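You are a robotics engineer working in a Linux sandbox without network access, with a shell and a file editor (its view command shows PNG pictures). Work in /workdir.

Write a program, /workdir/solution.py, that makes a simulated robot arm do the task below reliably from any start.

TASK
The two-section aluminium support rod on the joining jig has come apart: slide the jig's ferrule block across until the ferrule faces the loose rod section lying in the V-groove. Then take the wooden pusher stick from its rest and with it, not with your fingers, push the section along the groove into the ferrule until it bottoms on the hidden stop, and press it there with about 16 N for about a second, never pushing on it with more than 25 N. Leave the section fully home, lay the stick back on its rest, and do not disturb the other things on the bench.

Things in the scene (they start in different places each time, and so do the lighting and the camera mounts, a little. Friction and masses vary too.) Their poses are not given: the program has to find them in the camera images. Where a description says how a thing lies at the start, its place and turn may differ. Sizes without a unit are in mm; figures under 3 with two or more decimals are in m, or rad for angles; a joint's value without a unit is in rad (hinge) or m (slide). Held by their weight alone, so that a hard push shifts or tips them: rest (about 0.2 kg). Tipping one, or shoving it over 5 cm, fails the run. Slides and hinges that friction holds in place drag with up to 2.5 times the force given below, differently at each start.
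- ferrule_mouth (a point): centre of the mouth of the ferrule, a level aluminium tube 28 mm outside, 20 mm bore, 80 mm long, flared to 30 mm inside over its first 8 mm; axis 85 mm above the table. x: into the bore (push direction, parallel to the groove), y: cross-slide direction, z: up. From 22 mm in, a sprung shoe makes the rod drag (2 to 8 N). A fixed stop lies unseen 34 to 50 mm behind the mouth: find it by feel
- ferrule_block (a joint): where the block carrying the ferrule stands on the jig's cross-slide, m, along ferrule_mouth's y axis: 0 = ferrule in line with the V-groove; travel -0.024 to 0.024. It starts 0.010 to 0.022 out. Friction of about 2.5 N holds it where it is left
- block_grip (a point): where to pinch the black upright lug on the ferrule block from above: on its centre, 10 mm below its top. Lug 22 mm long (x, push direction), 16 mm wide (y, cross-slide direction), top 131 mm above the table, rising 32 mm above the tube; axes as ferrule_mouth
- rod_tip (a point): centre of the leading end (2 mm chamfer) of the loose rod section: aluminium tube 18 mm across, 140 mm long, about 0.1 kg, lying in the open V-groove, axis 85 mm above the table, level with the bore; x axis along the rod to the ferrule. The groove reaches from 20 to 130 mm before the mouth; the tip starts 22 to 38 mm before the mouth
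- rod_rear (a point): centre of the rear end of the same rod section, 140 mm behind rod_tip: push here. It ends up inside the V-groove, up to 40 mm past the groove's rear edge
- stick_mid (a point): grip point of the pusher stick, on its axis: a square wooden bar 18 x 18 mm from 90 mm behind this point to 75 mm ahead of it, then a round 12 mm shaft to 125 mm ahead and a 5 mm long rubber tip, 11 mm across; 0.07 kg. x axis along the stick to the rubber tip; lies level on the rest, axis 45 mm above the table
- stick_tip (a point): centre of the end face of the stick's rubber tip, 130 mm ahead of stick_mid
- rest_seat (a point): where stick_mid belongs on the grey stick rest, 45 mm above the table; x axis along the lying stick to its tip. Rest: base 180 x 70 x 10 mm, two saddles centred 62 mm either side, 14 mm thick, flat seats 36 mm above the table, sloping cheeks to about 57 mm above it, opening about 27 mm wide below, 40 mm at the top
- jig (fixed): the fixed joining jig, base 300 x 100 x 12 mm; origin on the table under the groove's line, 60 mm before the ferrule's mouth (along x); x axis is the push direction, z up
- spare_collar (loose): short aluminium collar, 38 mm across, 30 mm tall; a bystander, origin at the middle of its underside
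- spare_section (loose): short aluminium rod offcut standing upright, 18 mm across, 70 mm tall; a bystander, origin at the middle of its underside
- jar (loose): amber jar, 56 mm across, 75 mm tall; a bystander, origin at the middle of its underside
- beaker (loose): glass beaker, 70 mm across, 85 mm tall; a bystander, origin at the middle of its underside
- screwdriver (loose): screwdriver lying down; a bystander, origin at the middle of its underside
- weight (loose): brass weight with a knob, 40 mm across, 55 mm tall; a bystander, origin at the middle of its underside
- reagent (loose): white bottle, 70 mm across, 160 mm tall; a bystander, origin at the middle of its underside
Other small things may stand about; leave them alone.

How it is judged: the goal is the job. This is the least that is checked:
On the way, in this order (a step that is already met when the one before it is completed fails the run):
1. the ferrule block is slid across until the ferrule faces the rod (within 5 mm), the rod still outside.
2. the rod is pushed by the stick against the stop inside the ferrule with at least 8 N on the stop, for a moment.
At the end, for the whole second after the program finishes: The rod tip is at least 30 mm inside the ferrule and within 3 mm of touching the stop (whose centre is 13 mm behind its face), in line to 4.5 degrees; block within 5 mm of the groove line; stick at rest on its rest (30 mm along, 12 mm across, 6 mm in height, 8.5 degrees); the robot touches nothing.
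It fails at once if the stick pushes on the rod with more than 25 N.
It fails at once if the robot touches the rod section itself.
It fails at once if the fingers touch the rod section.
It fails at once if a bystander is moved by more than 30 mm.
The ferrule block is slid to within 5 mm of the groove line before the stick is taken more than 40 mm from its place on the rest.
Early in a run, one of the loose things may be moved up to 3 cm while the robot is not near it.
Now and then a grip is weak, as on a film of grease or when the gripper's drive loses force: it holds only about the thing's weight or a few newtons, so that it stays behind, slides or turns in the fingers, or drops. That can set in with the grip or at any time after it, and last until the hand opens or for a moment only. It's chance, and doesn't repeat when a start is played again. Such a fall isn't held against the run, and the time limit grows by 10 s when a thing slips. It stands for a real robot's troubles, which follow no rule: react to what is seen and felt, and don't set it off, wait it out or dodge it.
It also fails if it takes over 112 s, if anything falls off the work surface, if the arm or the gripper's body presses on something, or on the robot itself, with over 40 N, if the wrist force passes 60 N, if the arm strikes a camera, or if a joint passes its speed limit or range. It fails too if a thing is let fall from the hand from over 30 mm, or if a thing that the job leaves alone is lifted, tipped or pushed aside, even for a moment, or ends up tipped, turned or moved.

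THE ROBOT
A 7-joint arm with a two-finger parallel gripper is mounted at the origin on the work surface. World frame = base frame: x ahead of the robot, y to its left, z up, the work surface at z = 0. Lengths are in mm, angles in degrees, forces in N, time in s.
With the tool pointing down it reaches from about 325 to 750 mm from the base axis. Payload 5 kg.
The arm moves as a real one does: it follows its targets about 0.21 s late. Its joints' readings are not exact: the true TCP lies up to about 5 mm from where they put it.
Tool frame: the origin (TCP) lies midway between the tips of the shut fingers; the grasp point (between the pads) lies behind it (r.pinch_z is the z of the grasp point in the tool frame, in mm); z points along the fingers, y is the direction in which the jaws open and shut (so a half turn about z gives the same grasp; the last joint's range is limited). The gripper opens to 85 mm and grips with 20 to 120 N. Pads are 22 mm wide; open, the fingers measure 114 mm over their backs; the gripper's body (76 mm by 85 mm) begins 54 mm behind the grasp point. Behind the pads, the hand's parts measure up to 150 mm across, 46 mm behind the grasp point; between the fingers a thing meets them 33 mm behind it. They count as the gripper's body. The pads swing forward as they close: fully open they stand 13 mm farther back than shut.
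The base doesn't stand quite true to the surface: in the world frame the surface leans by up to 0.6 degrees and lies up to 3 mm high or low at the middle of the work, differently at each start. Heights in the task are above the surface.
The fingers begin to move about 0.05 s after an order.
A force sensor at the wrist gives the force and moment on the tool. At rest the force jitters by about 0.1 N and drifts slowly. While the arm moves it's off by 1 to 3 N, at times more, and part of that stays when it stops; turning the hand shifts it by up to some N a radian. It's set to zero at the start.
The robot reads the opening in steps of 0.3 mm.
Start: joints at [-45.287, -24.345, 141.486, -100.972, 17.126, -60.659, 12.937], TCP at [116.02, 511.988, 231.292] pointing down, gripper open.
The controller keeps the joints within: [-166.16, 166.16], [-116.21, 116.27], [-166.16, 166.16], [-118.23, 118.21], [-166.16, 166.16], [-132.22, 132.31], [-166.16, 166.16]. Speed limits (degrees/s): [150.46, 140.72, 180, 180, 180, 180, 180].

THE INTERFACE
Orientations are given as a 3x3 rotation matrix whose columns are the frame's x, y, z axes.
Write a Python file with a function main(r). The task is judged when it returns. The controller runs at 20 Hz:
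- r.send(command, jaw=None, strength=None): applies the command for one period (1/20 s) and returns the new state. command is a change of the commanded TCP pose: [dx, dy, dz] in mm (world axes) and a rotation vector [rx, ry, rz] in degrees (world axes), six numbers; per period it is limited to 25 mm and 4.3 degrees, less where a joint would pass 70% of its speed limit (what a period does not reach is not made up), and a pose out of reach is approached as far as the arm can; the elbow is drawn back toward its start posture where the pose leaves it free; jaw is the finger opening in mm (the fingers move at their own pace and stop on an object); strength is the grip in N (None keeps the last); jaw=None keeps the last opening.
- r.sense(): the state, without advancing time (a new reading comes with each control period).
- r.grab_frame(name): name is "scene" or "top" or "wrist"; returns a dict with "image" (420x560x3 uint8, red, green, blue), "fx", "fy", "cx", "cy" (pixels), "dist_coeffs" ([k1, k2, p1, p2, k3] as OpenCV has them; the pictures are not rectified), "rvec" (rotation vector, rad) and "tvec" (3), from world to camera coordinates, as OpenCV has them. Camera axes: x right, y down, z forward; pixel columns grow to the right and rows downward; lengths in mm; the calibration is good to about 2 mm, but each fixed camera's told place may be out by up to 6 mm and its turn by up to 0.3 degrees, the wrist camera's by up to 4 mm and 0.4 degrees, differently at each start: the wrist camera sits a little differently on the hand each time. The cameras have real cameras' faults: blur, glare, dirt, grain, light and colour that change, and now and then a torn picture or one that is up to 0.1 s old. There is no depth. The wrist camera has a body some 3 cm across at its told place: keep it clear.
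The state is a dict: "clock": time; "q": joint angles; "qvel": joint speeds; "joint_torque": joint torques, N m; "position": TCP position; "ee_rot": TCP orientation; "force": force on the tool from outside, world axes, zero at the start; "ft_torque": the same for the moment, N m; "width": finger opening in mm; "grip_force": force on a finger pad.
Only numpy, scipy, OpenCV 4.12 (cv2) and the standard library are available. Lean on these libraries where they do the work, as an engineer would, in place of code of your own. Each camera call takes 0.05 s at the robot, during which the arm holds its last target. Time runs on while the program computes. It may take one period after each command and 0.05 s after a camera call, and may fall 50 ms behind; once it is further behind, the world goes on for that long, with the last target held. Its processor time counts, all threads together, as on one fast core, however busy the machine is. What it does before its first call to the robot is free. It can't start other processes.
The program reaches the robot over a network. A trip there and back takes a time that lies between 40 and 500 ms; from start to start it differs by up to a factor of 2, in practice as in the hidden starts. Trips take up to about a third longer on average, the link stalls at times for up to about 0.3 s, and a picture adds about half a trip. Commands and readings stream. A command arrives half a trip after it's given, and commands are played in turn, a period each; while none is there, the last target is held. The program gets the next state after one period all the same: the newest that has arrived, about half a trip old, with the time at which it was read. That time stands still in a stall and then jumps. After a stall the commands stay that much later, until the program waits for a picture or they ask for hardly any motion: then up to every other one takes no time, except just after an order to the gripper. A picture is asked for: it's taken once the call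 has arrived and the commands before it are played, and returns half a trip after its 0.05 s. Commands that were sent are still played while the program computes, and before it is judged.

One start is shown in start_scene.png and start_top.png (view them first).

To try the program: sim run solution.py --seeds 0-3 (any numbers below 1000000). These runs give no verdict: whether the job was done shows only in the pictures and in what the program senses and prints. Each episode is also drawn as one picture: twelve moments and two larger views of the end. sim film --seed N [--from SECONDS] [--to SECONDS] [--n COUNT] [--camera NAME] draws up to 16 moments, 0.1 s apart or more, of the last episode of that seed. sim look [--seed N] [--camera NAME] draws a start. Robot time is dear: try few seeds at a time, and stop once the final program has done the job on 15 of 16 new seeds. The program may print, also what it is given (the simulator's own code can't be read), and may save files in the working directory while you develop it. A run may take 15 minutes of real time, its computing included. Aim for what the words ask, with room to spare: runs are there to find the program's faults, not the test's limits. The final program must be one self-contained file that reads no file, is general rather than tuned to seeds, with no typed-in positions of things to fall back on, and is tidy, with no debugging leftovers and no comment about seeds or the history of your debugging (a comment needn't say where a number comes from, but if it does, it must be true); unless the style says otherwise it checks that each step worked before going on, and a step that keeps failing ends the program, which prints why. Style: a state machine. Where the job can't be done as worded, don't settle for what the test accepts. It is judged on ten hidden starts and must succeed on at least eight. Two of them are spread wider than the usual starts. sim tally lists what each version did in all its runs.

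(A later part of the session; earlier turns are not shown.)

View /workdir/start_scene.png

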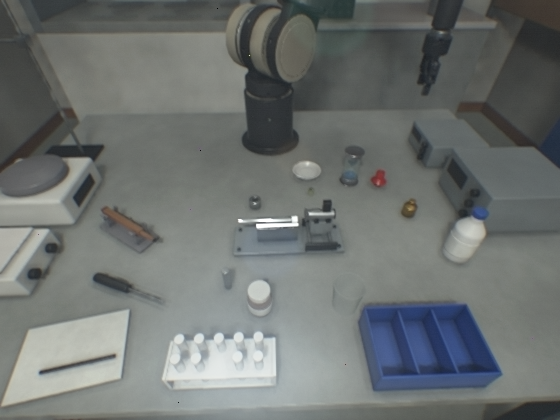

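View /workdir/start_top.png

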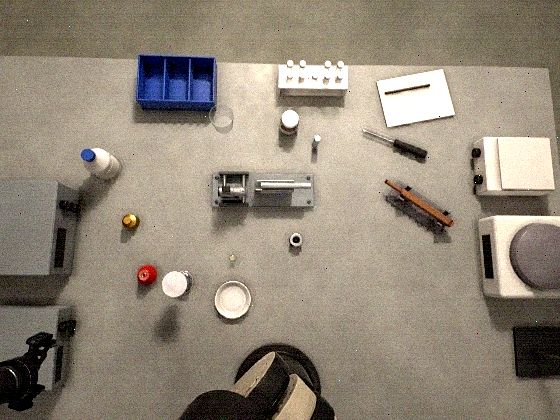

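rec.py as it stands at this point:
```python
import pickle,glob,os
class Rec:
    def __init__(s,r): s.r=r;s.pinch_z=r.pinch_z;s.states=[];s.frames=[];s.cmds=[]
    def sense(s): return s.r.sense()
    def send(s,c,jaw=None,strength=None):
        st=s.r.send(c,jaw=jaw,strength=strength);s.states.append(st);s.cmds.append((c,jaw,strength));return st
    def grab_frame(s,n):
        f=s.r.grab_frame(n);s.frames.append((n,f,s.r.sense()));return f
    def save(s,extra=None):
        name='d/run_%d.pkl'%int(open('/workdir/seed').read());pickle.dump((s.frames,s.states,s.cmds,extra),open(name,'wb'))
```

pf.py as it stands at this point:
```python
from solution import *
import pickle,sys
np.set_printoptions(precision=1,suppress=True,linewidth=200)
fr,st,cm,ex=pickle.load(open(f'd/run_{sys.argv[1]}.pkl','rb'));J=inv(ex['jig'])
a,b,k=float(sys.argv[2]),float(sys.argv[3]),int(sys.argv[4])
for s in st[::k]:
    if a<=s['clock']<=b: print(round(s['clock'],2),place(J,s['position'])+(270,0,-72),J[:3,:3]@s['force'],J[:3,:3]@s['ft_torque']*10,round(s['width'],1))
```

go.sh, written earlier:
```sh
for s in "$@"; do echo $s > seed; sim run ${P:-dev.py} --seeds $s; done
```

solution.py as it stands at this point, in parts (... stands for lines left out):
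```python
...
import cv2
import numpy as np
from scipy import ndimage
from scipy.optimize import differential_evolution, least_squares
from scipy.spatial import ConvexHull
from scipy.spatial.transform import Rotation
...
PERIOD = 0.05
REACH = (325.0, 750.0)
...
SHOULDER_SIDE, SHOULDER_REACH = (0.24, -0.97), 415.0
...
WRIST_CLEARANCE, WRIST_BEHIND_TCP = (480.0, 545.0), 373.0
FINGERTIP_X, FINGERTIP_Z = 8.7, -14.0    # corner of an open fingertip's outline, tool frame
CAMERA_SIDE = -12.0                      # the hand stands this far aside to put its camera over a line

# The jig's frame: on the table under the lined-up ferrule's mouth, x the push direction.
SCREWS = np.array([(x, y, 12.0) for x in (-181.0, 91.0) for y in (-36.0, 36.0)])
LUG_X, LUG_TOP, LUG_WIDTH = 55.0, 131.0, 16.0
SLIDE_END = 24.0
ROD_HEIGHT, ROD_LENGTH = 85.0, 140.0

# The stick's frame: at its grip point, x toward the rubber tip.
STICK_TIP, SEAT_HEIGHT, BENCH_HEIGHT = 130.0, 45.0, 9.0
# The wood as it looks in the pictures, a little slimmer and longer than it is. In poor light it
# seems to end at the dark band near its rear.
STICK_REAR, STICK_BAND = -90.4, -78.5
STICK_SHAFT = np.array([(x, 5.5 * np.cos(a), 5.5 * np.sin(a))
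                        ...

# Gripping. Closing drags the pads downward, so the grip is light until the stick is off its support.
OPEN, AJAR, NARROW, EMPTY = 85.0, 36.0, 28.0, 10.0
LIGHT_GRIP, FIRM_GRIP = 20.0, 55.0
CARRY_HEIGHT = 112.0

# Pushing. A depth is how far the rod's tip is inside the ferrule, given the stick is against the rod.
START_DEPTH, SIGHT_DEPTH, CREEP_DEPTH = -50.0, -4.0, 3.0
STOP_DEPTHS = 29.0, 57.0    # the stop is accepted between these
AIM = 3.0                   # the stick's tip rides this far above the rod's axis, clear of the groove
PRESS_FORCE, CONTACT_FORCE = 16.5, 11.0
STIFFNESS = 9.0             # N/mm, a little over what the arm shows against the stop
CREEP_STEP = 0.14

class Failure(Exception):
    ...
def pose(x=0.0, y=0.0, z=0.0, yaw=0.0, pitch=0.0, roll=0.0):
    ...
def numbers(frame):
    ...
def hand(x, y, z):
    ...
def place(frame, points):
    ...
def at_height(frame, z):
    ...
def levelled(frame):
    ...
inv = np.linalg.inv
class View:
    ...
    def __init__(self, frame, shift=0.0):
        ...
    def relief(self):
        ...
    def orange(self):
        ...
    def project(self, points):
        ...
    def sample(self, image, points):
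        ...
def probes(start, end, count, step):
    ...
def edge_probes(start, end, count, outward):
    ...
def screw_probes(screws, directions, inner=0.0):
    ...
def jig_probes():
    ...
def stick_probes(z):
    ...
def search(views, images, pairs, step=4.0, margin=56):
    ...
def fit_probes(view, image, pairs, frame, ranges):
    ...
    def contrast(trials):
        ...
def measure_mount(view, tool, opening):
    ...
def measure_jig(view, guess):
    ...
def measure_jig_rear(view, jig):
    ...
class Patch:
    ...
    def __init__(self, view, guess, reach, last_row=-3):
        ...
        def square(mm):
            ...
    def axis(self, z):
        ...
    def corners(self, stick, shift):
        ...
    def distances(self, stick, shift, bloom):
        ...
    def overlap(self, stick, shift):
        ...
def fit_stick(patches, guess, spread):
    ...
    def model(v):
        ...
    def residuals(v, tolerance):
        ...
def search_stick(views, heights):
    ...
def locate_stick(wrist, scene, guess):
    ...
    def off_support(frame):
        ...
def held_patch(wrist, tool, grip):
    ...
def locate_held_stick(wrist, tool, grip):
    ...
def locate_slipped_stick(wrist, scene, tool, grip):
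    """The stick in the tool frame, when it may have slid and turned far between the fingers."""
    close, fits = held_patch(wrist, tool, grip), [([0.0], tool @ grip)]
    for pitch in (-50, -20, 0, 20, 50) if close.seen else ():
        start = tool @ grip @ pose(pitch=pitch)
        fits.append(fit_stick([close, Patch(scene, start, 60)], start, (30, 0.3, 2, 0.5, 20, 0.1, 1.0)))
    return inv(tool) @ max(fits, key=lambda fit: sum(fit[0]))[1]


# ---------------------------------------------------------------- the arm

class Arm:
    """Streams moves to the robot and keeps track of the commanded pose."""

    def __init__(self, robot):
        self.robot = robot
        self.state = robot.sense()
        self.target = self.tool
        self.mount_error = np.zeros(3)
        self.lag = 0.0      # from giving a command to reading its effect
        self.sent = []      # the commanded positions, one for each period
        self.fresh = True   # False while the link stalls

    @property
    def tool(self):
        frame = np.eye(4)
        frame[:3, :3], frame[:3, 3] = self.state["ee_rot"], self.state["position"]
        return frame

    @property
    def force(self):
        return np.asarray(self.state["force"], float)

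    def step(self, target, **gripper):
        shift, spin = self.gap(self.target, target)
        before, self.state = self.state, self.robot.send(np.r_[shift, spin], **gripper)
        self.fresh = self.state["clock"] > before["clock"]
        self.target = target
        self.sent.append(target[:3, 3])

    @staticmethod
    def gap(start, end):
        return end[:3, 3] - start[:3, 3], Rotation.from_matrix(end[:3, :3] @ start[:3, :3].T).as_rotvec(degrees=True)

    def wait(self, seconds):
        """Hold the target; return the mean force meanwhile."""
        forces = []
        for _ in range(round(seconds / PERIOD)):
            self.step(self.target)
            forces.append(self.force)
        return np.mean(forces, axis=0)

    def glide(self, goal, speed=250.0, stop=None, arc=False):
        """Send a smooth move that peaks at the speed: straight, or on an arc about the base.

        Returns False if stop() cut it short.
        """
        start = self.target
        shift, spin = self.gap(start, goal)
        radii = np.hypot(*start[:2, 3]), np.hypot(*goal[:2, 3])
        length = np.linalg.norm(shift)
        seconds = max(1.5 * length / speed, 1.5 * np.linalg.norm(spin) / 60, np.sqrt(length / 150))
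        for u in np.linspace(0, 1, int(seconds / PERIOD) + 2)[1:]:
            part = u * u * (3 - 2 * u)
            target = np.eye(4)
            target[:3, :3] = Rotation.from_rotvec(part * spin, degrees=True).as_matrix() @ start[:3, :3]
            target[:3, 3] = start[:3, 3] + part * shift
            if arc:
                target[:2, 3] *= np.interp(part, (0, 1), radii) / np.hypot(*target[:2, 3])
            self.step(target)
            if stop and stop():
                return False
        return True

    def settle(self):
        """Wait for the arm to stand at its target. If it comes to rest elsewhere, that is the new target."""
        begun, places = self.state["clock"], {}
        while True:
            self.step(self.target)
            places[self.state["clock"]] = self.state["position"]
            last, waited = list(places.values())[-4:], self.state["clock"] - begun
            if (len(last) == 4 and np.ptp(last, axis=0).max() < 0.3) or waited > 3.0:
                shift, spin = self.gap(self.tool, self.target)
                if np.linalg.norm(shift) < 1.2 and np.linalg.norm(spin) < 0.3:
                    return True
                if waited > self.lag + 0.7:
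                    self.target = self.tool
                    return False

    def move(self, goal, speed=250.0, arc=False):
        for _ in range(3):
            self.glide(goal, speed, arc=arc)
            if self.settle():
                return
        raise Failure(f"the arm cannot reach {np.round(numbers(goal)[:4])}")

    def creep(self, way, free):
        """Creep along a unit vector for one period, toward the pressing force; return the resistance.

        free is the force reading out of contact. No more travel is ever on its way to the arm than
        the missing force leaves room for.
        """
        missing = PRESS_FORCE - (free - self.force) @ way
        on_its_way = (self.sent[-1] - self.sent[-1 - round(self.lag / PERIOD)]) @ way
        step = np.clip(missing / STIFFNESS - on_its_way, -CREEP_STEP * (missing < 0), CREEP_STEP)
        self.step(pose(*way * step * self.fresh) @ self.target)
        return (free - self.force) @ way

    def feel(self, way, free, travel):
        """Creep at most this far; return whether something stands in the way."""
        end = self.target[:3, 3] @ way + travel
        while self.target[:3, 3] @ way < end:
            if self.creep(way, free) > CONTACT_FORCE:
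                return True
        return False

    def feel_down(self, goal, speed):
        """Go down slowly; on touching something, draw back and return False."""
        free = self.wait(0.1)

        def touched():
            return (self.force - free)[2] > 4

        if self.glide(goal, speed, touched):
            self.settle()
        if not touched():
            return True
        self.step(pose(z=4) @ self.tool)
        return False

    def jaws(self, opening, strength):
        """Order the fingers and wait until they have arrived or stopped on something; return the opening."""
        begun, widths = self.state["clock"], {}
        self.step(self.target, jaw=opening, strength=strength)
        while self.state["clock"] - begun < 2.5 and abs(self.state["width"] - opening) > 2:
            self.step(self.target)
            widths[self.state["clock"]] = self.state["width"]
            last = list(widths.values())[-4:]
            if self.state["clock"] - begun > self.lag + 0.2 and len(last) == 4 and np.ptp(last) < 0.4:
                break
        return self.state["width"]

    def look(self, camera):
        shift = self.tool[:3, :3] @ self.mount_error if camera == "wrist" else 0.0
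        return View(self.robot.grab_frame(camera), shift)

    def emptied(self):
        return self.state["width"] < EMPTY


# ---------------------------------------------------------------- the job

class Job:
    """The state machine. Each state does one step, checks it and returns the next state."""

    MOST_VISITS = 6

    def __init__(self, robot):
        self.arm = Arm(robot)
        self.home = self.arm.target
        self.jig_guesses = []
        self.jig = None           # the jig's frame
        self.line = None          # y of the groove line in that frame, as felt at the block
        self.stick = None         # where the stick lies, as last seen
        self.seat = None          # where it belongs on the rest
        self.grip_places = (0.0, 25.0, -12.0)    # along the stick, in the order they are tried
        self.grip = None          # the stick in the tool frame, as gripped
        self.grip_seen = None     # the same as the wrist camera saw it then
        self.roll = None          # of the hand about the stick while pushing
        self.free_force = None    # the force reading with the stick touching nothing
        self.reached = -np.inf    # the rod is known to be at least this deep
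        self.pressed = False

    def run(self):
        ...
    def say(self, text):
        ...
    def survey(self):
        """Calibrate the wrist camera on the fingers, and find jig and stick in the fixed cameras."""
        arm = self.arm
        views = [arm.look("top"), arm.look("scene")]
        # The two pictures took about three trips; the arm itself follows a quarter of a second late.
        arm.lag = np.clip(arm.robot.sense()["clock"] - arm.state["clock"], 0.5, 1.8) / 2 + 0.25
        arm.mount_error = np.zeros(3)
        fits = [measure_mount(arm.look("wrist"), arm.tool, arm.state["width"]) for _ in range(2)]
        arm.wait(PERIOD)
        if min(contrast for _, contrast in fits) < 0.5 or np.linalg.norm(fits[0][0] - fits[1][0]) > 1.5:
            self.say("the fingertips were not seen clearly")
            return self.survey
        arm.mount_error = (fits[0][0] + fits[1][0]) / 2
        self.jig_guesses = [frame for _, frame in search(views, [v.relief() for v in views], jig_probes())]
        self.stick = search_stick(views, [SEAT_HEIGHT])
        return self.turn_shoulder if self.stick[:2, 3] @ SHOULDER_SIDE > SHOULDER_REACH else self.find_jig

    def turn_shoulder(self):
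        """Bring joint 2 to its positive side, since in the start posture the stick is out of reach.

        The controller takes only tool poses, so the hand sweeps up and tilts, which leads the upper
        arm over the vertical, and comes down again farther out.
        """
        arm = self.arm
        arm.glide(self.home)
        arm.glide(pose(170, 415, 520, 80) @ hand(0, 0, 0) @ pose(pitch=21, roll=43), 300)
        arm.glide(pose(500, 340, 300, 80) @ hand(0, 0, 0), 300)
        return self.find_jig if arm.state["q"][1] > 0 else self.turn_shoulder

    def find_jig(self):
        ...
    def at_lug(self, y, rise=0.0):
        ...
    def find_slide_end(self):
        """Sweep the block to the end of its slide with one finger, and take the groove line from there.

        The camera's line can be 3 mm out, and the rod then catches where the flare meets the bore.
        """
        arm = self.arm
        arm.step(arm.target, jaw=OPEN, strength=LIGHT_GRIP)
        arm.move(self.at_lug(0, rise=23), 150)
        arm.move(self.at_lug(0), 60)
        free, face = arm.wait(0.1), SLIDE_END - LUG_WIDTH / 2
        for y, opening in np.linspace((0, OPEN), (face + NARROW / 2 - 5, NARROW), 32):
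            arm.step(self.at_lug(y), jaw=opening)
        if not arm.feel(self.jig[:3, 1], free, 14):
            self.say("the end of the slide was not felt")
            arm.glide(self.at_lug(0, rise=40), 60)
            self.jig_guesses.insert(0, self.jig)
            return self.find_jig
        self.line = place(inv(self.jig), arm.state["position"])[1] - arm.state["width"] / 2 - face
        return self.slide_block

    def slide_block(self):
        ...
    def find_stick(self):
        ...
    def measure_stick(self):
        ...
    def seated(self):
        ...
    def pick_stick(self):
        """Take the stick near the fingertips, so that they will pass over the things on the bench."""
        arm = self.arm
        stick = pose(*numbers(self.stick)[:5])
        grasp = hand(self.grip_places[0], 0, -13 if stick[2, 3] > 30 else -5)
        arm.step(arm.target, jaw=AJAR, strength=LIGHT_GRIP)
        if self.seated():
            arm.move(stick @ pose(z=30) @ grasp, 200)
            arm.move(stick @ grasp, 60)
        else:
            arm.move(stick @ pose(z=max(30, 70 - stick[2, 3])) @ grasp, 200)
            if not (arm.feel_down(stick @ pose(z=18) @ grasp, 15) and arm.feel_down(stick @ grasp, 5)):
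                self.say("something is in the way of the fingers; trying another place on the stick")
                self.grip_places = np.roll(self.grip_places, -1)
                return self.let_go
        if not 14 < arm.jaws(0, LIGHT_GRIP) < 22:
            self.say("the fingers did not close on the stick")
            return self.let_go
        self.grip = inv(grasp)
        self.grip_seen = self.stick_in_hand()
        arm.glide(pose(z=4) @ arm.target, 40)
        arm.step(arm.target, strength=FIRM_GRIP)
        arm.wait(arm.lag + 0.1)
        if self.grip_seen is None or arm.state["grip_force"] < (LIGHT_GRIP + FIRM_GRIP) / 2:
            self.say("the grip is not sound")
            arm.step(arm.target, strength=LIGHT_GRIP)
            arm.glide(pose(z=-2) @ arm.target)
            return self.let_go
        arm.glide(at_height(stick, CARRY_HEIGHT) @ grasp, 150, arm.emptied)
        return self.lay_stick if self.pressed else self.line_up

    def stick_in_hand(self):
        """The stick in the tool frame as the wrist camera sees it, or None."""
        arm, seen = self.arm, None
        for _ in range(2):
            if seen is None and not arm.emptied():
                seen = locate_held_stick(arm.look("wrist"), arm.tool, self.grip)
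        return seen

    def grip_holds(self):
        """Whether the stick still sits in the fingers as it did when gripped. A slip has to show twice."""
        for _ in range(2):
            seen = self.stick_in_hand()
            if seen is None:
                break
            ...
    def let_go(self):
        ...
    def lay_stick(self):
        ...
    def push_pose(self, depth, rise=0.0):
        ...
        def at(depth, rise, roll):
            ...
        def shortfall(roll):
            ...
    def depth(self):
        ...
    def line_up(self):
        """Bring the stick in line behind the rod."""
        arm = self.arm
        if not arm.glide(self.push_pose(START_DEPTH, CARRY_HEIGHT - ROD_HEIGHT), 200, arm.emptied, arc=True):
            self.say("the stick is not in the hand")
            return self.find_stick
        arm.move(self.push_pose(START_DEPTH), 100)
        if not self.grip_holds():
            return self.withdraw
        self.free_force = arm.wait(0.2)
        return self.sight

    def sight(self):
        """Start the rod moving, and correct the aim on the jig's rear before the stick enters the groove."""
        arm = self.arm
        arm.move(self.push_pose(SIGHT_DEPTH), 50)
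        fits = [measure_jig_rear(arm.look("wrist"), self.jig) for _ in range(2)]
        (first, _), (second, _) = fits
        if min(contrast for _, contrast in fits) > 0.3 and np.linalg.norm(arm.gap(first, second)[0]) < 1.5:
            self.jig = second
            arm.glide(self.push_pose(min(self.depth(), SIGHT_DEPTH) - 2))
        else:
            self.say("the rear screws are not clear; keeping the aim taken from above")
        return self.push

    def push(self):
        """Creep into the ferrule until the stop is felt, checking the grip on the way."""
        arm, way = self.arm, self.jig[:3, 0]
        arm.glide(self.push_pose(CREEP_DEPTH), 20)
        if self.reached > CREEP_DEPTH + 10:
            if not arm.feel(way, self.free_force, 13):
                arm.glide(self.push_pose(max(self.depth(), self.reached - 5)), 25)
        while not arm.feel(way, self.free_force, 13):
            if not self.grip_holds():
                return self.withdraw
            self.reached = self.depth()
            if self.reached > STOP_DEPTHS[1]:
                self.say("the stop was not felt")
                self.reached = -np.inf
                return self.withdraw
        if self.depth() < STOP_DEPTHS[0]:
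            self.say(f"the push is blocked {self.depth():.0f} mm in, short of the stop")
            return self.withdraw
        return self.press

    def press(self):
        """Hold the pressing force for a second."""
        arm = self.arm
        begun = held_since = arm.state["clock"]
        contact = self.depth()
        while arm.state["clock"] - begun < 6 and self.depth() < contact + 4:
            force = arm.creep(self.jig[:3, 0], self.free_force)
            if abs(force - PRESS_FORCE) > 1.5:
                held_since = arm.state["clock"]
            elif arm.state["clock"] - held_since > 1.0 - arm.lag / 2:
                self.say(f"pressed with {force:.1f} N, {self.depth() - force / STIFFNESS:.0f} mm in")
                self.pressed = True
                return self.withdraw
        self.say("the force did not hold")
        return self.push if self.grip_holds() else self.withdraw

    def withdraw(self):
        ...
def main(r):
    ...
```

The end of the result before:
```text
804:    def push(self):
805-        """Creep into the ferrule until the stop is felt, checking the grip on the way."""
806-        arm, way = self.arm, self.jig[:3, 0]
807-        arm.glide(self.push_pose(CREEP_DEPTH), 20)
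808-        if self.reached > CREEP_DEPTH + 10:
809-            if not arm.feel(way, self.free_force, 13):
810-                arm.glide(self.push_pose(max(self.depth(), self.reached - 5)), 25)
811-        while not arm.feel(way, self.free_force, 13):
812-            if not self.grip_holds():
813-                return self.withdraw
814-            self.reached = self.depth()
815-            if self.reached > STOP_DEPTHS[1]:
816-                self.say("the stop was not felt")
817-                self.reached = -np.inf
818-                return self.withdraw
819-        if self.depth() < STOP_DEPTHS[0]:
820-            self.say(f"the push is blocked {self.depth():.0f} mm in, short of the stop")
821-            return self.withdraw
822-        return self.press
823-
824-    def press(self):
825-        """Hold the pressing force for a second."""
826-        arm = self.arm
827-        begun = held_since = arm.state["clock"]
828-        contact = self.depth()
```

```bash
cd /workdir && python3 - <<'E'
s=open('solution.py').read()
def rep(a,b):
    global s
    assert s.count(a)==1,(s.count(a),a)
    s=s.replace(a,b)
rep('''        arm, way = self.arm, self.jig[:3, 0]
        arm.glide(self.push_pose(CREEP_DEPTH), 20)
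        if self.reached > CREEP_DEPTH + 10:
            if not arm.feel(way, self.free_force, 13):
                arm.glide(self.push_pose(max(self.depth(), self.reached - 5)), 25)
        while not arm.feel(way, self.free_force, 13):
''','''        arm = self.arm
        arm.glide(self.push_pose(max(CREEP_DEPTH, self.reached - 7)), 25)
        while not arm.feel(self.jig[:3, 0], self.free_force, 14):
''')
rep('''            elif arm.state["clock"] - held_since > 1.0 - arm.lag / 2:
''','''            elif arm.state["clock"] - held_since + arm.lag > 1.3:
''')
rep('"""Hold the pressing force for a second."""','"""Hold the pressing force for a good second, counting the lag until the arm lets off."""')
rep('''        shift = self.tool[:3, :3] @ self.mount_error if camera == "wrist" else 0.0
        return View(self.robot.grab_frame(camera), shift)
''','''        frame = self.robot.grab_frame(camera)
        self.state = self.robot.sense()
        return View(frame, self.tool[:3, :3] @ self.mount_error if camera == "wrist" else 0.0)
''')
rep('''        arm = self.arm
        views = [arm.look("top"), arm.look("scene")]
''','''        arm = self.arm
        begun = arm.state["clock"]
        views = [arm.look("top"), arm.look("scene")]
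''')
rep('arm.robot.sense()["clock"] - arm.state["clock"], 0.5','arm.state["clock"] - begun, 0.5')
open('solution.py','w').write(s)
E
cat > dev.py <<'E'
import sys; sys.path.insert(0,'/workdir')
import numpy as np, solution
from rec import Rec
np.set_printoptions(precision=2,suppress=True,linewidth=200)
def main(r):
    r=Rec(r); job=solution.Job(r)
    sb=job.slide_block
    def slide_block():
        print('line',round(job.line,2),'jig',solution.numbers(job.jig)[:4],'w',job.arm.state['width']); return sb()
    job.slide_block=slide_block
    sh=job.stick_in_hand
    def sih():
        x=sh()
        if x is not None and job.grip_seen is not None:
            c=solution.inv(job.grip_seen)@x;print('   slip',solution.place(c,(75,0,0))[[0,2]]-(75,0),round(solution.numbers(c)[4],1))
        return x
    job.stick_in_hand=sih
    try: job.run()
    except solution.Failure as f: print('STOP',f)
    finally: print('mount',job.arm.mount_error,'lag',job.arm.lag,'q4',min(s['q'][3] for s in r.states)); r.save({'mount':job.arm.mount_error,'jig':job.jig,'seat':job.seat})
E
bash go.sh 8 11
```

```text
seed 8: ran (83.4 s, 2.17 s of it while the program computed)
  peaks (forces smoothed over 0.04 s; joint_speed as a share of its limit): {'wrist_N': 21.24, 'joint_speed': 0.22}
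  printed:
       0.0 s  survey
       1.8 s  find_jig
       7.8 s  find_slide_end
      18.4 s  slide_block
    line 2.98 jig [502.75 185.44   2.79  97.75] w 28.028000000000002
      22.3 s  measure_stick
      26.6 s  pick_stick
      32.9 s  the grip is not sound
      33.1 s  let_go
      34.2 s  measure_stick
      37.2 s  pick_stick
       slip [ 0.01 -1.14] 0.8
      44.3 s  line_up
       slip [-0.91 -4.16] 5.6
      48.6 s  sight
      51.6 s  push
       slip [-1.6  -5.14] 6.4
       slip [-1.66 -5.66] 7.4
      69.7 s  press
      71.0 s  pressed with 15.9 N, 39 mm in
      71.0 s  withdraw
      72.2 s  lay_stick
       slip [-0.49 -0.54] -2.4
      77.5 s  let_go
      78.6 s  measure_stick
      81.7 s  done: the rod is home and the stick is on its rest
    mount [0.45 1.31 0.12] lag 0.6333500000000001 q4 -116.84594450169858
seed 8 drawn, picture: /workdir/pics/film_42_8.png
1 run
seed 11: ran (88.91 s, 1.94 s of it while the program computed)
  peaks (forces smoothed over 0.04 s; joint_speed as a share of its limit): {'wrist_N': 20.48, 'joint_speed': 0.38}
  printed:
       0.0 s  survey
       1.7 s  turn_shoulder
       6.2 s  find_jig
       9.9 s  find_slide_end
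      20.9 s  slide_block
    line 3.56 jig [503.9  118.51  -1.38  76.7 ] w 28.028000000000002
      24.8 s  measure_stick
      29.8 s  pick_stick
      36.1 s  the grip is not sound
      36.3 s  let_go
      37.4 s  measure_stick
      40.4 s  pick_stick
       slip [0.04 0.33] -0.3
      47.5 s  line_up
       slip [-1.17 -2.86] -1.9
      51.7 s  sight
      55.0 s  push
       slip [-1.58 -2.54] -3.2
       slip [-1.55 -2.07] -3.5
       slip [-1.3  -2.59] -1.6
      75.1 s  press
      75.9 s  pressed with 17.3 N, 47 mm in
      75.9 s  withdraw
      77.2 s  lay_stick
       slip [-0.26  0.04] -1.2
      83.2 s  let_go
      84.2 s  measure_stick
      87.2 s  done: the rod is home and the stick is on its rest
    mount [ 2.48 -1.19 -1.52] lag 0.62085 q4 -117.6929394717903
seed 11 drawn, picture: /workdir/pics/film_43_11.png
1 run
```

```bash
cd /workdir && python3 - <<'E'
import pickle,numpy as np
from solution import *
np.set_printoptions(precision=1,suppress=True,linewidth=200)
for seed,a,b,c,d in ((8,30,33.5,40.5,44),(11,33.5,36.5,44,47)):
    fr,st,cm,ex=pickle.load(open(f'd/run_{seed}.pkl','rb'));J=inv(ex['jig'])
    last=-1;print([(n,round(s['clock'],1)) for n,f,s in fr])
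    for s,k in zip(st,cm):
        if (a<s['clock']<b or c<s['clock']<d) and (s['clock']-last>0.2 or k[1:]!=(None,None)):
            last=s['clock'];print(round(last,2),s['position'],s['force'],round(s['width'],1),round(s['grip_force'],1),k[1:])
E
python3 pf.py 8 51 72 6; python3 pf.py 11 13 25 5
```

View /workdir/pics/film_43_11.png

```text
[('top', 0.3), ('scene', 0.8), ('wrist', 1.2), ('wrist', 1.7), ('wrist', 7.3), ('wrist', 7.8), ('wrist', 26.6), ('wrist', 31.9), ('wrist', 36.8), ('scene', 37.2), ('wrist', 42.6), ('wrist', 48.3), ('wrist', 51.0), ('wrist', 51.4), ('wrist', 58.8), ('wrist', 65.4), ('wrist', 75.2), ('wrist', 81.3), ('scene', 81.7)]
30.02 [ 390.7 -265.7   43.1] [-1.   0.9  0.5] 36.0 0.0 (None, None)
30.23 [ 390.7 -265.8   35.3] [-0.6  1.5 -0.2] 36.0 0.0 (None, None)
30.48 [ 391.7 -265.4   33.4] [-0.7  1.8 -0.1] 36.0 0.0 (None, None)
30.67 [ 392.  -265.2   33.2] [-0.5  1.8 -0.1] 36.0 0.0 (0, 20.0)
30.87 [ 391.9 -265.3   33.2] [-0.5  1.8 -0.1] 36.0 0.0 (None, None)
31.11 [ 391.7 -265.4   33. ] [-2.1  4.4 15.9] 17.4 23.8 (None, None)
31.32 [ 391.7 -265.4   33. ] [-0.4  1.8  1. ] 17.4 22.0 (None, None)
31.98 [ 391.7 -265.4   32.9] [0.1 2.  1.8] 17.4 22.1 (None, None)
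32.15 [ 391.7 -265.4   32.9] [0.2 1.9 1.7] 17.4 22.1 (None, 55.0)
32.38 [ 391.7 -265.5   33. ] [-0.5  1.5 -1. ] 17.4 21.8 (None, None)
32.61 [ 392.3 -265.8   36.4] [-0.9  1.6 -0.9] 17.4 31.0 (None, None)
32.82 [ 392.3 -265.2   37. ] [-0.8  1.3 -0.9] 17.4 31.0 (None, None)
32.98 [ 392.  -265.4   37.1] [-0.9  1.3 -0.9] 17.4 31.0 (None, 20.0)
33.17 [ 391.7 -265.4   36.9] [-0.9  1.5 -0.9] 17.4 28.6 (36.0, 20.0)
33.38 [ 391.6 -265.5   36.9] [-0.8  1.5 -0.8] 17.4 28.6 (None, None)
40.53 [ 391.4 -266.3   54.2] [-0.4  1.4  0.1] 36.0 0.0 (None, None)
40.78 [ 390.6 -267.    40.3] [ 0.3  1.3 -0.6] 36.0 0.0 (None, None)
41.01 [ 390.8 -267.    33.8] [-0.6  1.4 -0.1] 36.0 0.0 (None, None)
41.23 [ 391.9 -266.5   33.3] [-0.9  1.7 -0. ] 36.0 0.0 (None, None)
41.39 [ 392.  -266.4   33.3] [-0.8  1.6 -0.2] 36.0 0.0 (0, 20.0)
41.59 [ 391.9 -266.5   33.2] [-0.8  1.6 -0.3] 36.0 0.0 (None, None)
41.83 [ 391.8 -266.6   33.1] [-3.1  4.7 17.3] 17.4 24.2 (None, None)
42.06 [ 391.8 -266.6   33.1] [-3.1  4.8 17.4] 17.4 24.2 (None, None)
42.7 [ 391.8 -266.6   33.1] [-3.   4.6 17.5] 17.4 24.2 (None, None)
42.88 [ 391.8 -266.6   33.1] [-3.1  4.6 17.5] 17.4 24.2 (None, 55.0)
43.1 [ 391.8 -266.7   33.2] [-0.9  1.8 -1.1] 17.4 21.8 (None, None)
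43.35 [ 392.5 -266.9   36.6] [-0.4  1.6 -0.9] 16.9 58.8 (None, None)
43.6 [ 392.1 -266.5   37. ] [-0.7  1.7 -0.9] 16.9 58.8 (None, None)
43.85 [ 391.8 -266.6   37.1] [-0.8  1.6 -0.8] 16.9 58.8 (None, None)
[('top', 0.3), ('scene', 0.7), ('wrist', 1.2), ('wrist', 1.7), ('wrist', 9.3), ('wrist', 9.9), ('wrist', 29.8), ('wrist', 35.2), ('wrist', 40.0), ('scene', 40.4), ('wrist', 45.9), ('wrist', 51.5), ('wrist', 54.4), ('wrist', 54.8), ('wrist', 61.6), ('wrist', 67.5), ('wrist', 73.2), ('wrist', 80.9), ('wrist', 86.8), ('scene', 87.2)]
33.51 [ 406.8 -436.2   33.2] [-0.3  0.3 -0.1] 36.0 0.0 (None, None)
33.71 [ 406.9 -436.8   31.3] [-0.4  0.1  0.1] 36.0 0.0 (None, None)
33.91 [ 406.8 -437.2   31.1] [-0.4  0.   0.4] 36.0 0.0 (0, 20.0)
34.11 [ 406.7 -437.2   30.9] [-0.5 -0.1  0.4] 36.0 0.0 (None, None)
34.35 [ 406.7 -437.    30.8] [-1.6  1.1  4.6] 17.4 23.6 (None, None)
34.56 [ 406.8 -437.1   30.8] [-0.5  0.1 -0.3] 17.7 9.9 (None, None)
35.21 [ 406.8 -437.1   30.8] [-0.7  0.3  0. ] 18.0 2.2 (None, None)
35.42 [ 406.9 -437.    30.8] [-0.7  0.3  0.4] 18.0 2.3 (None, 55.0)
35.62 [ 406.9 -436.9   31. ] [-0.7  0.2 -0. ] 18.0 2.2 (None, None)
35.85 [ 407.6 -436.8   34.4] [-0.5  0.2  0.3] 18.0 2.0 (None, None)
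36.08 [ 407.1 -437.3   35.2] [-0.6 -0.1  0.3] 18.0 2.1 (None, None)
36.17 [ 407.  -437.3   35.1] [-0.5 -0.2  0.4] 18.0 2.3 (None, 20.0)
36.36 [ 407.  -437.1   34.9] [-0.6 -0.3  0.2] 18.0 2.3 (36.0, 20.0)
44.04 [ 406.8 -436.6   39.4] [-0.8  0.6 -0.2] 36.0 0.0 (None, None)
44.24 [ 406.8 -436.4   32. ] [-0.7 -0.3  0.3] 36.0 0.0 (None, None)
44.49 [ 406.8 -437.1   30.9] [-0.9 -0.1  0.3] 36.0 0.0 (None, None)
44.59 [ 406.7 -437.3   30.8] [-1.  -0.   0.5] 36.0 0.0 (0, 20.0)
44.84 [ 406.6 -437.3   30.6] [-0.6 -0.   0.2] 36.0 0.0 (None, None)
45.09 [ 406.8 -437.2   30.7] [-0.7 -0.  -0.1] 17.4 22.7 (None, None)
45.34 [ 406.8 -437.2   30.7] [-1.1  0.3  2.4] 17.4 23.1 (None, None)
45.88 [ 406.8 -437.2   30.7] [-1.2 -0.3  1.8] 17.4 23.1 (None, None)
46.11 [ 406.8 -437.2   30.6] [-1.4 -0.2  2.7] 17.4 23.2 (None, 55.0)
46.34 [ 406.8 -436.7   31.2] [-0.8 -0.2 -0.7] 16.9 59.1 (None, None)
46.55 [ 407.6 -437.    34.6] [-0.3  0.1 -0.4] 16.9 59.1 (None, None)
46.78 [ 407.  -437.3   34.9] [-0.4 -0.1 -0.3] 16.9 59.1 (None, None)
51.58 [-1.4  1.1  3.1] [-0.4 -0.7 -0.8] [-0.2  0.3  0.1] 16.9
51.88 [-1.5  1.3  3.1] [ 0.  -0.5 -0.7] [ 0.  -0.1  0. ] 16.9
52.16 [-5.3  0.6  2.8] [-0.3 -1.  -0.7] [-0.   0.2  0.3] 16.9
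52.48 [0.9 0.1 3. ] [ 0.2 -1.  -0.6] [0.  0.6 0.3] 16.9
52.77 [ 3.  -0.2  3.3] [-0.1 -1.1 -0.5] [-0.   0.1  0.2] 16.9
53.08 [ 3.  -0.1  3.4] [-0.2 -0.9 -0.7] [-0.1  0.2  0.2] 16.9
53.38 [ 3.7 -0.1  3.2] [-0.6 -1.2 -0.7] [-0.3  0.5 -0. ] 16.9
53.68 [ 4.5 -0.1  3.1] [-0.5 -1.2 -0.7] [-0.3  0.5 -0.1] 16.9
53.98 [ 5.2 -0.   3.1] [-0.6 -1.  -0.7] [-0.3  0.5 -0. ] 16.9
54.28 [ 6.  -0.   3.1] [-0.7 -1.  -0.6] [-0.3  0.5  0.2] 16.9
54.58 [ 6.7 -0.   3.1] [-0.6 -0.9 -0.7] [-0.3  0.4  0.1] 16.9
54.87 [7.4 0.  3.1] [-0.7 -0.8 -0.8] [-0.2  0.5 -0. ] 16.9
55.17 [8.2 0.  3. ] [-0.8 -1.  -0.6] [-0.2  0.5 -0. ] 16.9
55.48 [8.9 0.  3.1] [-0.6 -0.6 -0.8] [0.  0.6 0.3] 16.9
55.77 [ 9.8 -0.   3.1] [-0.5 -0.7 -0.9] [0.1 0.7 0.3] 16.9
56.08 [10.4 -0.   3.1] [-0.7 -0.7 -0.6] [0.2 0.8 0.3] 16.9
56.38 [11.2 -0.   3.2] [-0.5 -0.6 -0.7] [-0.   0.6  0.5] 16.9
56.68 [12.  -0.   3.2] [-0.5 -0.6 -0.8] [0.2 0.7 0.2] 16.9
56.97 [12.4 -0.   3.2] [-0.6 -0.8 -0.8] [0.1 0.7 0.3] 16.9
57.27 [13.2 -0.   3.1] [-0.7 -0.8 -1.1] [0.2 0.5 0.3] 16.9
57.58 [14.  -0.   3.2] [-0.9 -0.6 -1.2] [0.1 0.8 0.5] 16.9
57.88 [14.6 -0.   3.1] [-0.8 -0.6 -1.1] [0.1 0.5 0.4] 16.9
58.17 [15.4 -0.1  3.2] [-0.9 -0.6 -0.9] [0.2 0.5 0.5] 16.9
58.92 [17.1 -0.1  3.2] [-0.8 -0.6 -0.9] [0.2 0.7 0.5] 16.9
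59.22 [17.1 -0.   3.2] [-0.5 -0.9 -1.2] [-0.1  0.2  0.2] 16.9
59.53 [17.7 -0.1  3.2] [-0.7 -0.8 -0.9] [-0.2  0.5  0.2] 16.9
59.83 [18.4 -0.   3.2] [-0.9 -0.6 -0.8] [-0.2  0.5  0.1] 16.9
60.12 [19.2 -0.   3.1] [-0.8 -0.7 -0.5] [-0.1  0.5  0.1] 16.9
60.42 [19.8 -0.   3.1] [-0.8 -0.9 -0.8] [-0.1  0.6  0.1] 16.9
60.73 [20.4 -0.   3.1] [-0.7 -0.6 -0.9] [-0.1  0.6  0.2] 16.9
61.02 [21.2 -0.   3.2] [-1.  -0.8 -0.9] [-0.   0.6  0. ] 16.9
61.33 [22.1 -0.   3.2] [-1.4 -0.6 -0.6] [-0.2  1.2  0.1] 16.9
61.62 [22.6 -0.   3.2] [-1.7 -0.6 -0.5] [-0.3  1.8  0.3] 16.9
61.92 [23.4 -0.   3.2] [-2.4 -0.4 -0.2] [-0.   2.5  0.1] 16.9
62.23 [24.1 -0.   3.2] [-2.5 -0.7 -0.2] [-0.1  2.6  0.1] 16.9
62.53 [24.8 -0.   3.2] [-2.6 -0.8  0.1] [-0.1  2.6  0.1] 16.9
62.83 [25.5 -0.   3.1] [-2.5 -0.8  0.1] [-0.2  2.6  0.1] 16.9
63.13 [26.1 -0.   3.2] [-2.6 -0.8  0.3] [-0.1  2.8  0. ] 16.9
63.42 [26.9 -0.   3.1] [-1.4 -0.8 -0.7] [-0.1  2.1  0.1] 16.9
63.73 [27.5 -0.   3.1] [-1.5 -0.8 -0.8] [-0.2  2.1  0.3] 16.9
64.03 [28.1 -0.   3.2] [-1.4 -0.9 -0.7] [0.  2.  0.2] 16.9
64.33 [28.8 -0.   3.2] [-1.6 -0.8 -0.8] [-0.1  2.1  0.3] 16.9
64.62 [29.4 -0.   3.1] [-1.5 -0.7 -0.8] [-0.1  2.3  0.2] 16.9
65.43 [31.2 -0.1  3.2] [-1.2 -0.9 -0.8] [-0.2  2.2  0.2] 16.9
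65.73 [31.2 -0.   3.2] [-1.2 -1.  -0.9] [0.  2.1 0.2] 16.9
66.04 [31.8 -0.   3.2] [-1.3 -0.6 -0.7] [-0.1  2.3  0.2] 16.9
66.34 [32.4 -0.   3.1] [-1.3 -0.8 -0.8] [-0.1  2.4  0.3] 16.9
66.63 [33.1 -0.   3.2] [-1.3 -0.9 -0.8] [-0.1  2.4  0.2] 16.9
66.94 [33.9 -0.1  3.2] [-1.6 -1.  -1. ] [-0.1  2.4  0.1] 16.9
67.22 [34.5 -0.   3.1] [-1.5 -1.1 -1. ] [-0.1  2.4  0.2] 16.9
67.53 [35.3 -0.   3.2] [-1.6 -0.8 -1.3] [-0.2  2.4  0.2] 16.9
67.84 [35.9 -0.   3.1] [-1.4 -1.  -1.3] [-0.2  2.5  0.3] 16.9
68.14 [36.7 -0.   3.2] [-1.3 -0.9 -1.4] [-0.3  2.5  0.2] 16.9
68.42 [37.4 -0.   3.2] [-1.2 -0.8 -1.4] [-0.1  2.5  0.1] 16.9
68.74 [38.1 -0.   3.1] [-1.5 -0.7 -1.4] [-0.2  2.5  0.2] 16.9
69.03 [38.9 -0.   3.1] [-1.3 -0.7 -1.3] [0.  2.4 0.1] 16.9
69.33 [39.3  0.   3.2] [-3.8 -0.7 -1.2] [-0.1  7.1  0.1] 16.9
69.64 [39.5  0.1  3.2] [-10.5  -0.6  -1.3] [-0.2 19.2  0.2] 16.9
69.93 [39.5  0.2  3.2] [-11.7  -0.8  -1.2] [-0.3 21.6  0.2] 16.9
70.22 [39.6  0.2  3.2] [-12.2  -0.8  -1.3] [-0.3 22.5  0.2] 16.9
70.51 [39.6  0.3  3.2] [-16.   -0.8  -1.3] [-0.2 29.2  0.3] 16.9
70.83 [39.7  0.3  3.2] [-15.8  -0.8  -1.4] [-0.3 29.1  0.3] 16.9
71.14 [39.7  0.3  3.3] [-15.8  -0.7  -1.3] [-0.2 28.8  0.3] 16.9
71.42 [39.6  0.3  3.3] [-15.6  -0.8  -1.5] [-0.1 28.4  0.5] 16.9
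71.74 [30.1 -0.9  3.7] [-0.1 -0.6 -1.4] [-0.  -0.2  0. ] 16.9
13.24 [328.7   2.9  46.3] [-0.2  0.7  0.5] [-0.1 -0.1 -0.1] 84.9
13.51 [328.8   2.7  41.6] [-0.2  0.1  0.2] [-0.1 -0.  -0. ] 84.9
13.75 [328.3   2.   41.6] [-0.3  0.   0. ] [-0.2 -0.1 -0. ] 84.9
13.99 [328.5   2.2  41.5] [-0.1 -0.   0. ] [-0.1  0.1  0. ] 84.9
14.22 [328.5   2.2  41.4] [-0.2  0.1  0. ] [0. 0. 0.] 84.9
14.49 [328.5   4.4  40.7] [-0.6  0.1  0.2] [-0.   0.1  0.1] 75.8
14.75 [328.5   8.   41.5] [ 0.3 -0.1  0.4] [-0.1 -0.1 -0.1] 66.1
15.01 [328.5  12.3  41.2] [-0.2  0.   0.3] [-0.1 -0.1 -0.1] 56.3
15.25 [328.5  16.2  41.2] [0.1 0.  0. ] [-0.   0.1 -0. ] 47.8
15.49 [328.5  20.1  41.3] [-0.1  0.1  0.2] [-0.1  0.   0.1] 39.2
15.76 [328.5  24.3  41.3] [-1.6 -8.3  3.4] [-13.6   2.5  -0.3] 28.9
16.0 [328.5  26.7  41.8] [-1.8 -5.  -3.3] [-8.6  3.5 -0.4] 28.0
16.24 [328.6  27.   41.5] [-0.7 -4.8  4.3] [-9.3  1.  -0.1] 28.0
16.5 [328.6  27.3  41.1] [ 0.2 -4.9  4.5] [-9.8 -0.8  0.1] 28.0
16.74 [328.5  28.3  40.9] [ 1.3 -4.6 -3.4] [-8.7 -2.7  0.2] 28.0
16.98 [328.4  28.6  41.3] [ 0.5 -4.5 -4.5] [-8.5 -1.2 -0. ] 28.0
17.24 [328.4  28.9  41.2] [-0.1 -4.7  2.6] [-9.4 -0.1  0.1] 28.0
17.5 [328.4  29.7  41.3] [-0.3 -4.7 -3.2] [-8.4 -0.  -0.1] 28.0
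17.75 [328.4  30.   41.2] [-0.9 -5.  -0.4] [-8.9  1.4 -0.1] 28.0
17.98 [328.4  30.4  41.2] [-0.5 -5.1 -2.9] [-8.8  0.5 -0.1] 28.0
18.26 [328.4  31.1  41.3] [-1.  -5.1 -5.1] [-8.5  1.4 -0.2] 28.0
18.49 [328.5  31.3  41.2] [-1.3 -4.9  1.5] [-9.1  2.3 -0.1] 28.0
18.75 [328.5  32.1  41.3] [-1.2 -4.9 -3.3] [-8.5  2.3 -0.2] 28.0
19.01 [328.5  32.5  41.3] [-1.6 -4.7 -3.4] [-8.5  3.3 -0.2] 28.0
19.24 [328.5  32.8  41.2] [-1.6 -4.9 -0.8] [-8.9  3.2 -0.3] 28.0
19.48 [328.5  33.6  41.3] [-1.5 -4.7 -3.4] [-8.5  3.1 -0.2] 28.0
19.75 [328.5  33.9  41.2] [-2.1 -4.9  0.7] [-9.   3.7 -0.3] 28.0
19.98 [328.5  34.4  41.3] [-1.7 -5.  -2.3] [-8.9  3.1 -0.2] 28.0
20.25 [328.5  35.   41.3] [-2.  -4.9 -4.2] [-8.3  3.8 -0.3] 28.0
20.5 [328.5  35.3  41.2] [-2.1 -4.7  1.1] [-9.2  3.9 -0.2] 28.0
20.76 [328.5  35.8  41.3] [-2.  -8.5 -5.6] [-15.4   3.6  -0.3] 28.0
20.99 [328.5  35.8  41.3] [ -1.7 -12.1  -8.5] [-22.2   2.9  -0.1] 28.0
21.24 [328.5  35.9  41.3] [ -1.  -15.3 -13.6] [-27.3   1.6  -0.1] 28.0
21.5 [328.5  35.6  41.4] [-0.5 -0.7 -0.5] [-1.1  0.5  0.1] 28.0
21.76 [329.3  30.   41.4] [0.  0.3 0.3] [0.1 0.  0.1] 28.0
21.98 [329.1  22.5  40.9] [2.4 6.1 4.6] [10.3 -4.7 -0.8] 28.0
22.23 [329.   13.6  40.9] [2.  5.2 3. ] [ 9.8 -3.8 -0.5] 28.0
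22.51 [329.    7.6  40.7] [2.  4.4 4.4] [ 9.1 -3.3 -0.5] 28.0
22.74 [328.9   6.5  41. ] [ 2.4  4.6 -1.1] [ 7.9 -4.5 -0.5] 26.6
23.0 [328.8   6.2  41.1] [ 1.9 10.8  7.5] [18.1 -3.6 -0.5] 18.6
23.22 [328.8   6.   41.2] [1.2 4.2 5.2] [ 7.3 -2.5 -0.8] 15.4
23.5 [328.8   6.   41.2] [1.1 4.2 5.2] [ 7.3 -2.5 -0.7] 15.4
23.74 [328.8   6.   41.2] [1.3 4.2 5.1] [ 7.4 -2.4 -0.8] 15.4
24.01 [328.5   5.8  41.2] [-0.1 -0.2  0.1] [-0.1  0.   0. ] 31.2
24.25 [328.4   5.7  41.2] [-0.2 -0.3  0.1] [-0.  -0.2 -0.1] 36.0
24.48 [328.2   5.7  41.2] [ 0.3 -0.   0.1] [-0.1 -0.2  0.1] 36.0
24.75 [328.5   6.6  57.9] [-0.6  0.8  0.5] [-0. -0. -0.] 36.0
24.99 [328.    4.   94.3] [-0.5  0.4  0.1] [-0.   0.1  0. ] 36.0
```

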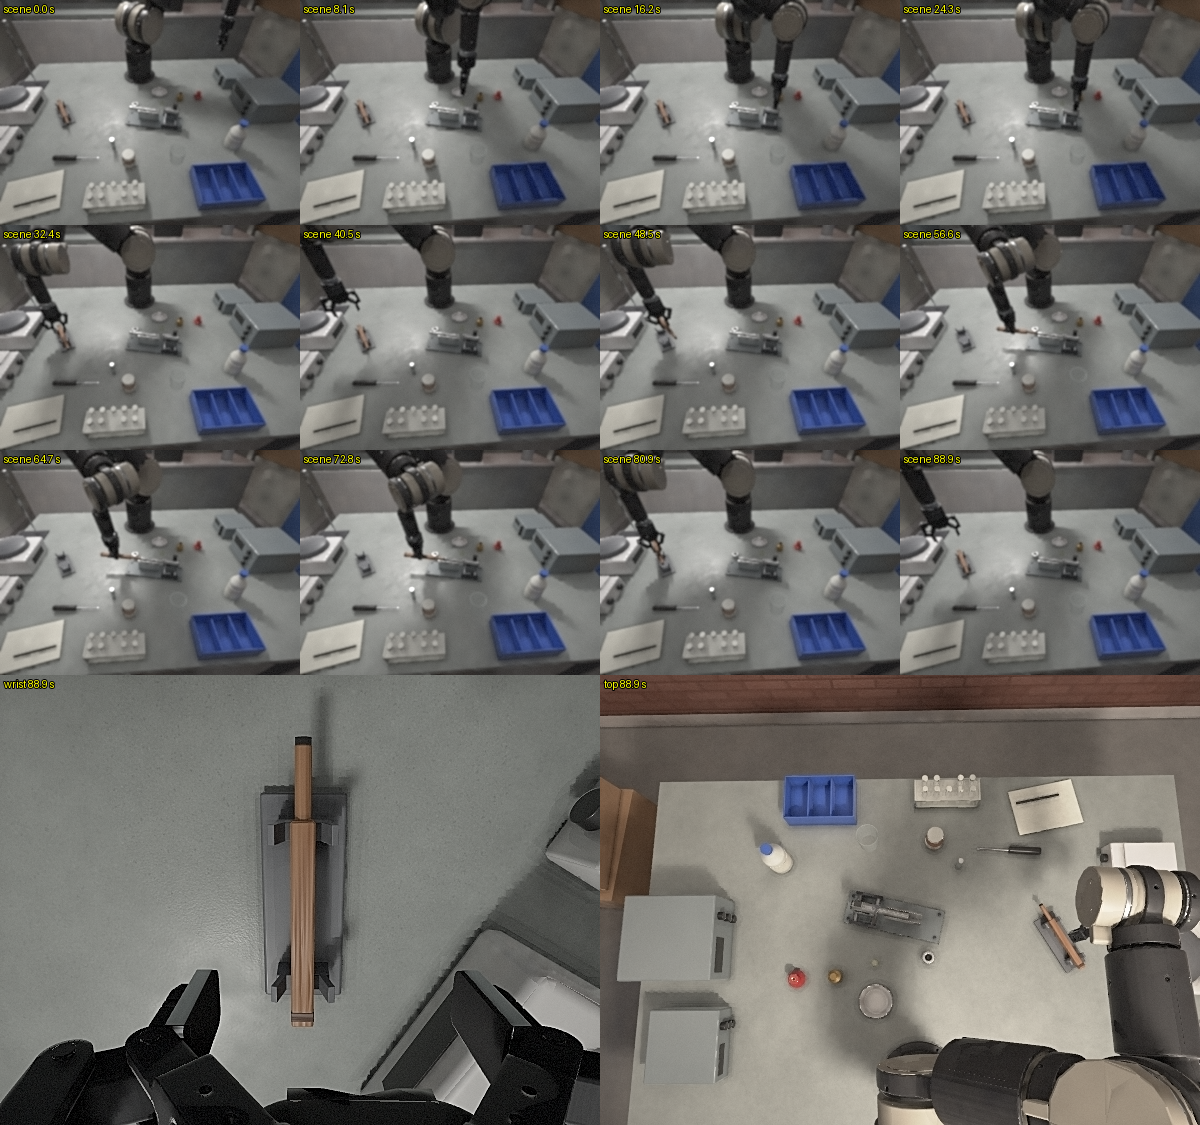

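```bash
cd /workdir && python3 - <<'E'
s=open('solution.py').read()
def rep(a,b):
    global s
    assert s.count(a)==1,(s.count(a),a)
    s=s.replace(a,b)
def between(a,b,new):
    global s
    i=s.index(a);j=s.index(b,i);s=s[:i]+new+s[j:]
between('START_DEPTH, SIGHT_DEPTH','AIM =','''START_DEPTH, SIGHT_DEPTH = -50.0, -4.0
BORE_DEPTHS = 4.0, 15.0     # the rod passes from the flare into the bore between these
STOP_DEPTHS = 28.0, 57.0    # and meets the stop between these
''')
rep('SLIDE_END = 24.0\n','SLIDE_END = 24.0\nSLIDE_GIVE = 0.5    # the hand yields by about this much to the slide\'s drag and end stop\n')
rep('face + NARROW / 2 - 5, NARROW), 32','face + NARROW / 2 - 4, NARROW), 30')
rep('''        self.line = place(inv(self.jig), arm.state["position"])[1] - arm.state["width"] / 2 - face
''','''        pad = place(inv(self.jig), arm.state["position"])[1] - arm.state["width"] / 2
        self.line = pad - face - SLIDE_GIVE
''')
rep('MOST_VISITS = 6','MOST_VISITS = 8')
between('''        if not 14 < arm.jaws''','''    def stick_in_hand''','''        self.grip = inv(grasp)
        return self.grip_stick

    def grip_stick(self):
        """Close on the stick, raise it a little and tighten; lift it only if the grip is sound."""
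        arm, grasp = self.arm, self.arm.target
        if not 14 < arm.jaws(0, LIGHT_GRIP) < 22:
            self.say("the fingers did not close on the stick")
            return self.let_go
        self.grip_seen = self.stick_in_hand()
        if self.grip_seen is None or abs(self.grip_seen[0, 3] - self.grip[0, 3]) > 8:
            self.say("the stick is not where it should be in the fingers")
            return self.let_go
        arm.glide(pose(z=4) @ grasp, 40)
        arm.step(arm.target, strength=FIRM_GRIP)
        arm.wait(arm.lag + 0.1)
        if arm.state["grip_force"] < 0.7 * FIRM_GRIP:
            self.say("the grip is weak; setting the stick down to grip it again")
            arm.step(arm.target, strength=LIGHT_GRIP)
            arm.glide(pose(z=2) @ grasp)
            arm.jaws(AJAR, LIGHT_GRIP)
            arm.move(grasp)
            return self.grip_stick
        arm.glide(at_height(grasp @ self.grip, CARRY_HEIGHT) @ inv(self.grip), 150, arm.emptied)
        return self.lay_stick if self.pressed else self.line_up

''')
rep('''        return self.sight
''','''        return self.sight if self.reached is None else self.push
''')
rep('self.reached = -np.inf    # the rod is known to be at least this deep','self.reached = None       # the depth that the rod is known to have, once it is in the bore')
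rep('''        return self.push

    def push''','''        return self.enter

    def push''')
between('    def push(self','    def press','''    def enter(self):
        """Creep through the flare into the bore, slowly enough to stop in time if the rod catches."""
        arm = self.arm
        arm.glide(self.push_pose(BORE_DEPTHS[0]), 25)
        if arm.feel(self.jig[:3, 0], self.free_force, np.ptp(BORE_DEPTHS)):
            self.say(f"the push is blocked {self.depth():.0f} mm in")
            return self.withdraw
        self.reached = self.depth()
        return self.push

    def push(self):
        """Go to just short of where the stop can be, and creep on until it is felt, checking the grip."""
        arm = self.arm
        arm.glide(self.push_pose(max(STOP_DEPTHS[0], self.reached - 7)), 40)
        arm.wait(0.2)
        while self.grip_holds():
            self.reached = self.depth()
            if self.reached > STOP_DEPTHS[1]:
                self.say("the stop was not felt")
                self.reached = None
                break
            if arm.feel(self.jig[:3, 0], self.free_force, 11):
                return self.press
        return self.withdraw

''')
open('solution.py','w').write(s)
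E
python3 - <<'E'
import sys; sys.path.insert(0,'/workdir')
import os; os.chdir('/workdir')
import pickle,numpy as np
from solution import *
np.set_printoptions(precision=1,suppress=True,linewidth=200)
import glob
for p in sorted(glob.glob('d/old_*.pkl')+glob.glob('d/run_*.pkl')):
    fr,st,cm,ex=pickle.load(open(p,'rb'))
    if not ex or 'mount' not in ex: continue
    out=[]
    for n,f,s in fr:
        if n=='wrist' and 16<s['width']<19 and s['position'][2]<45:
            T=np.eye(4);T[:3,:3]=s['ee_rot'];T[:3,3]=s['position']
            g=locate_held_stick(View(f,T[:3,:3]@ex['mount']),T,inv(hand(0,0,-13)))
            out.append(None if g is None else round(g[0,3],1))
    print(p,out)
E
```

```text
d/old_10.pkl [np.float64(-0.9), np.float64(-1.5)]
d/old_11.pkl [np.float64(-0.7), np.float64(-0.5), np.float64(-0.6), np.float64(-0.4)]
d/old_5.pkl [np.float64(-1.4), np.float64(-0.8), np.float64(-0.9)]
d/old_7.pkl [np.float64(-0.6)]
d/old_8.pkl [np.float64(-0.0), np.float64(0.1)]
d/run_1.pkl [np.float64(-1.5)]
d/run_10.pkl []
d/run_11.pkl [np.float64(-0.7), np.float64(-0.6)]
d/run_2.pkl [np.float64(-1.5), np.float64(-1.8)]
d/run_3.pkl [np.float64(-0.5)]
d/run_4.pkl [np.float64(-1.3)]
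d/run_5.pkl []
d/run_6.pkl [np.float64(-0.8)]
d/run_7.pkl []
d/run_8.pkl [np.float64(-0.1), np.float64(-0.1)]
d/run_9.pkl [np.float64(-1.3), np.float64(-1.4)]
```

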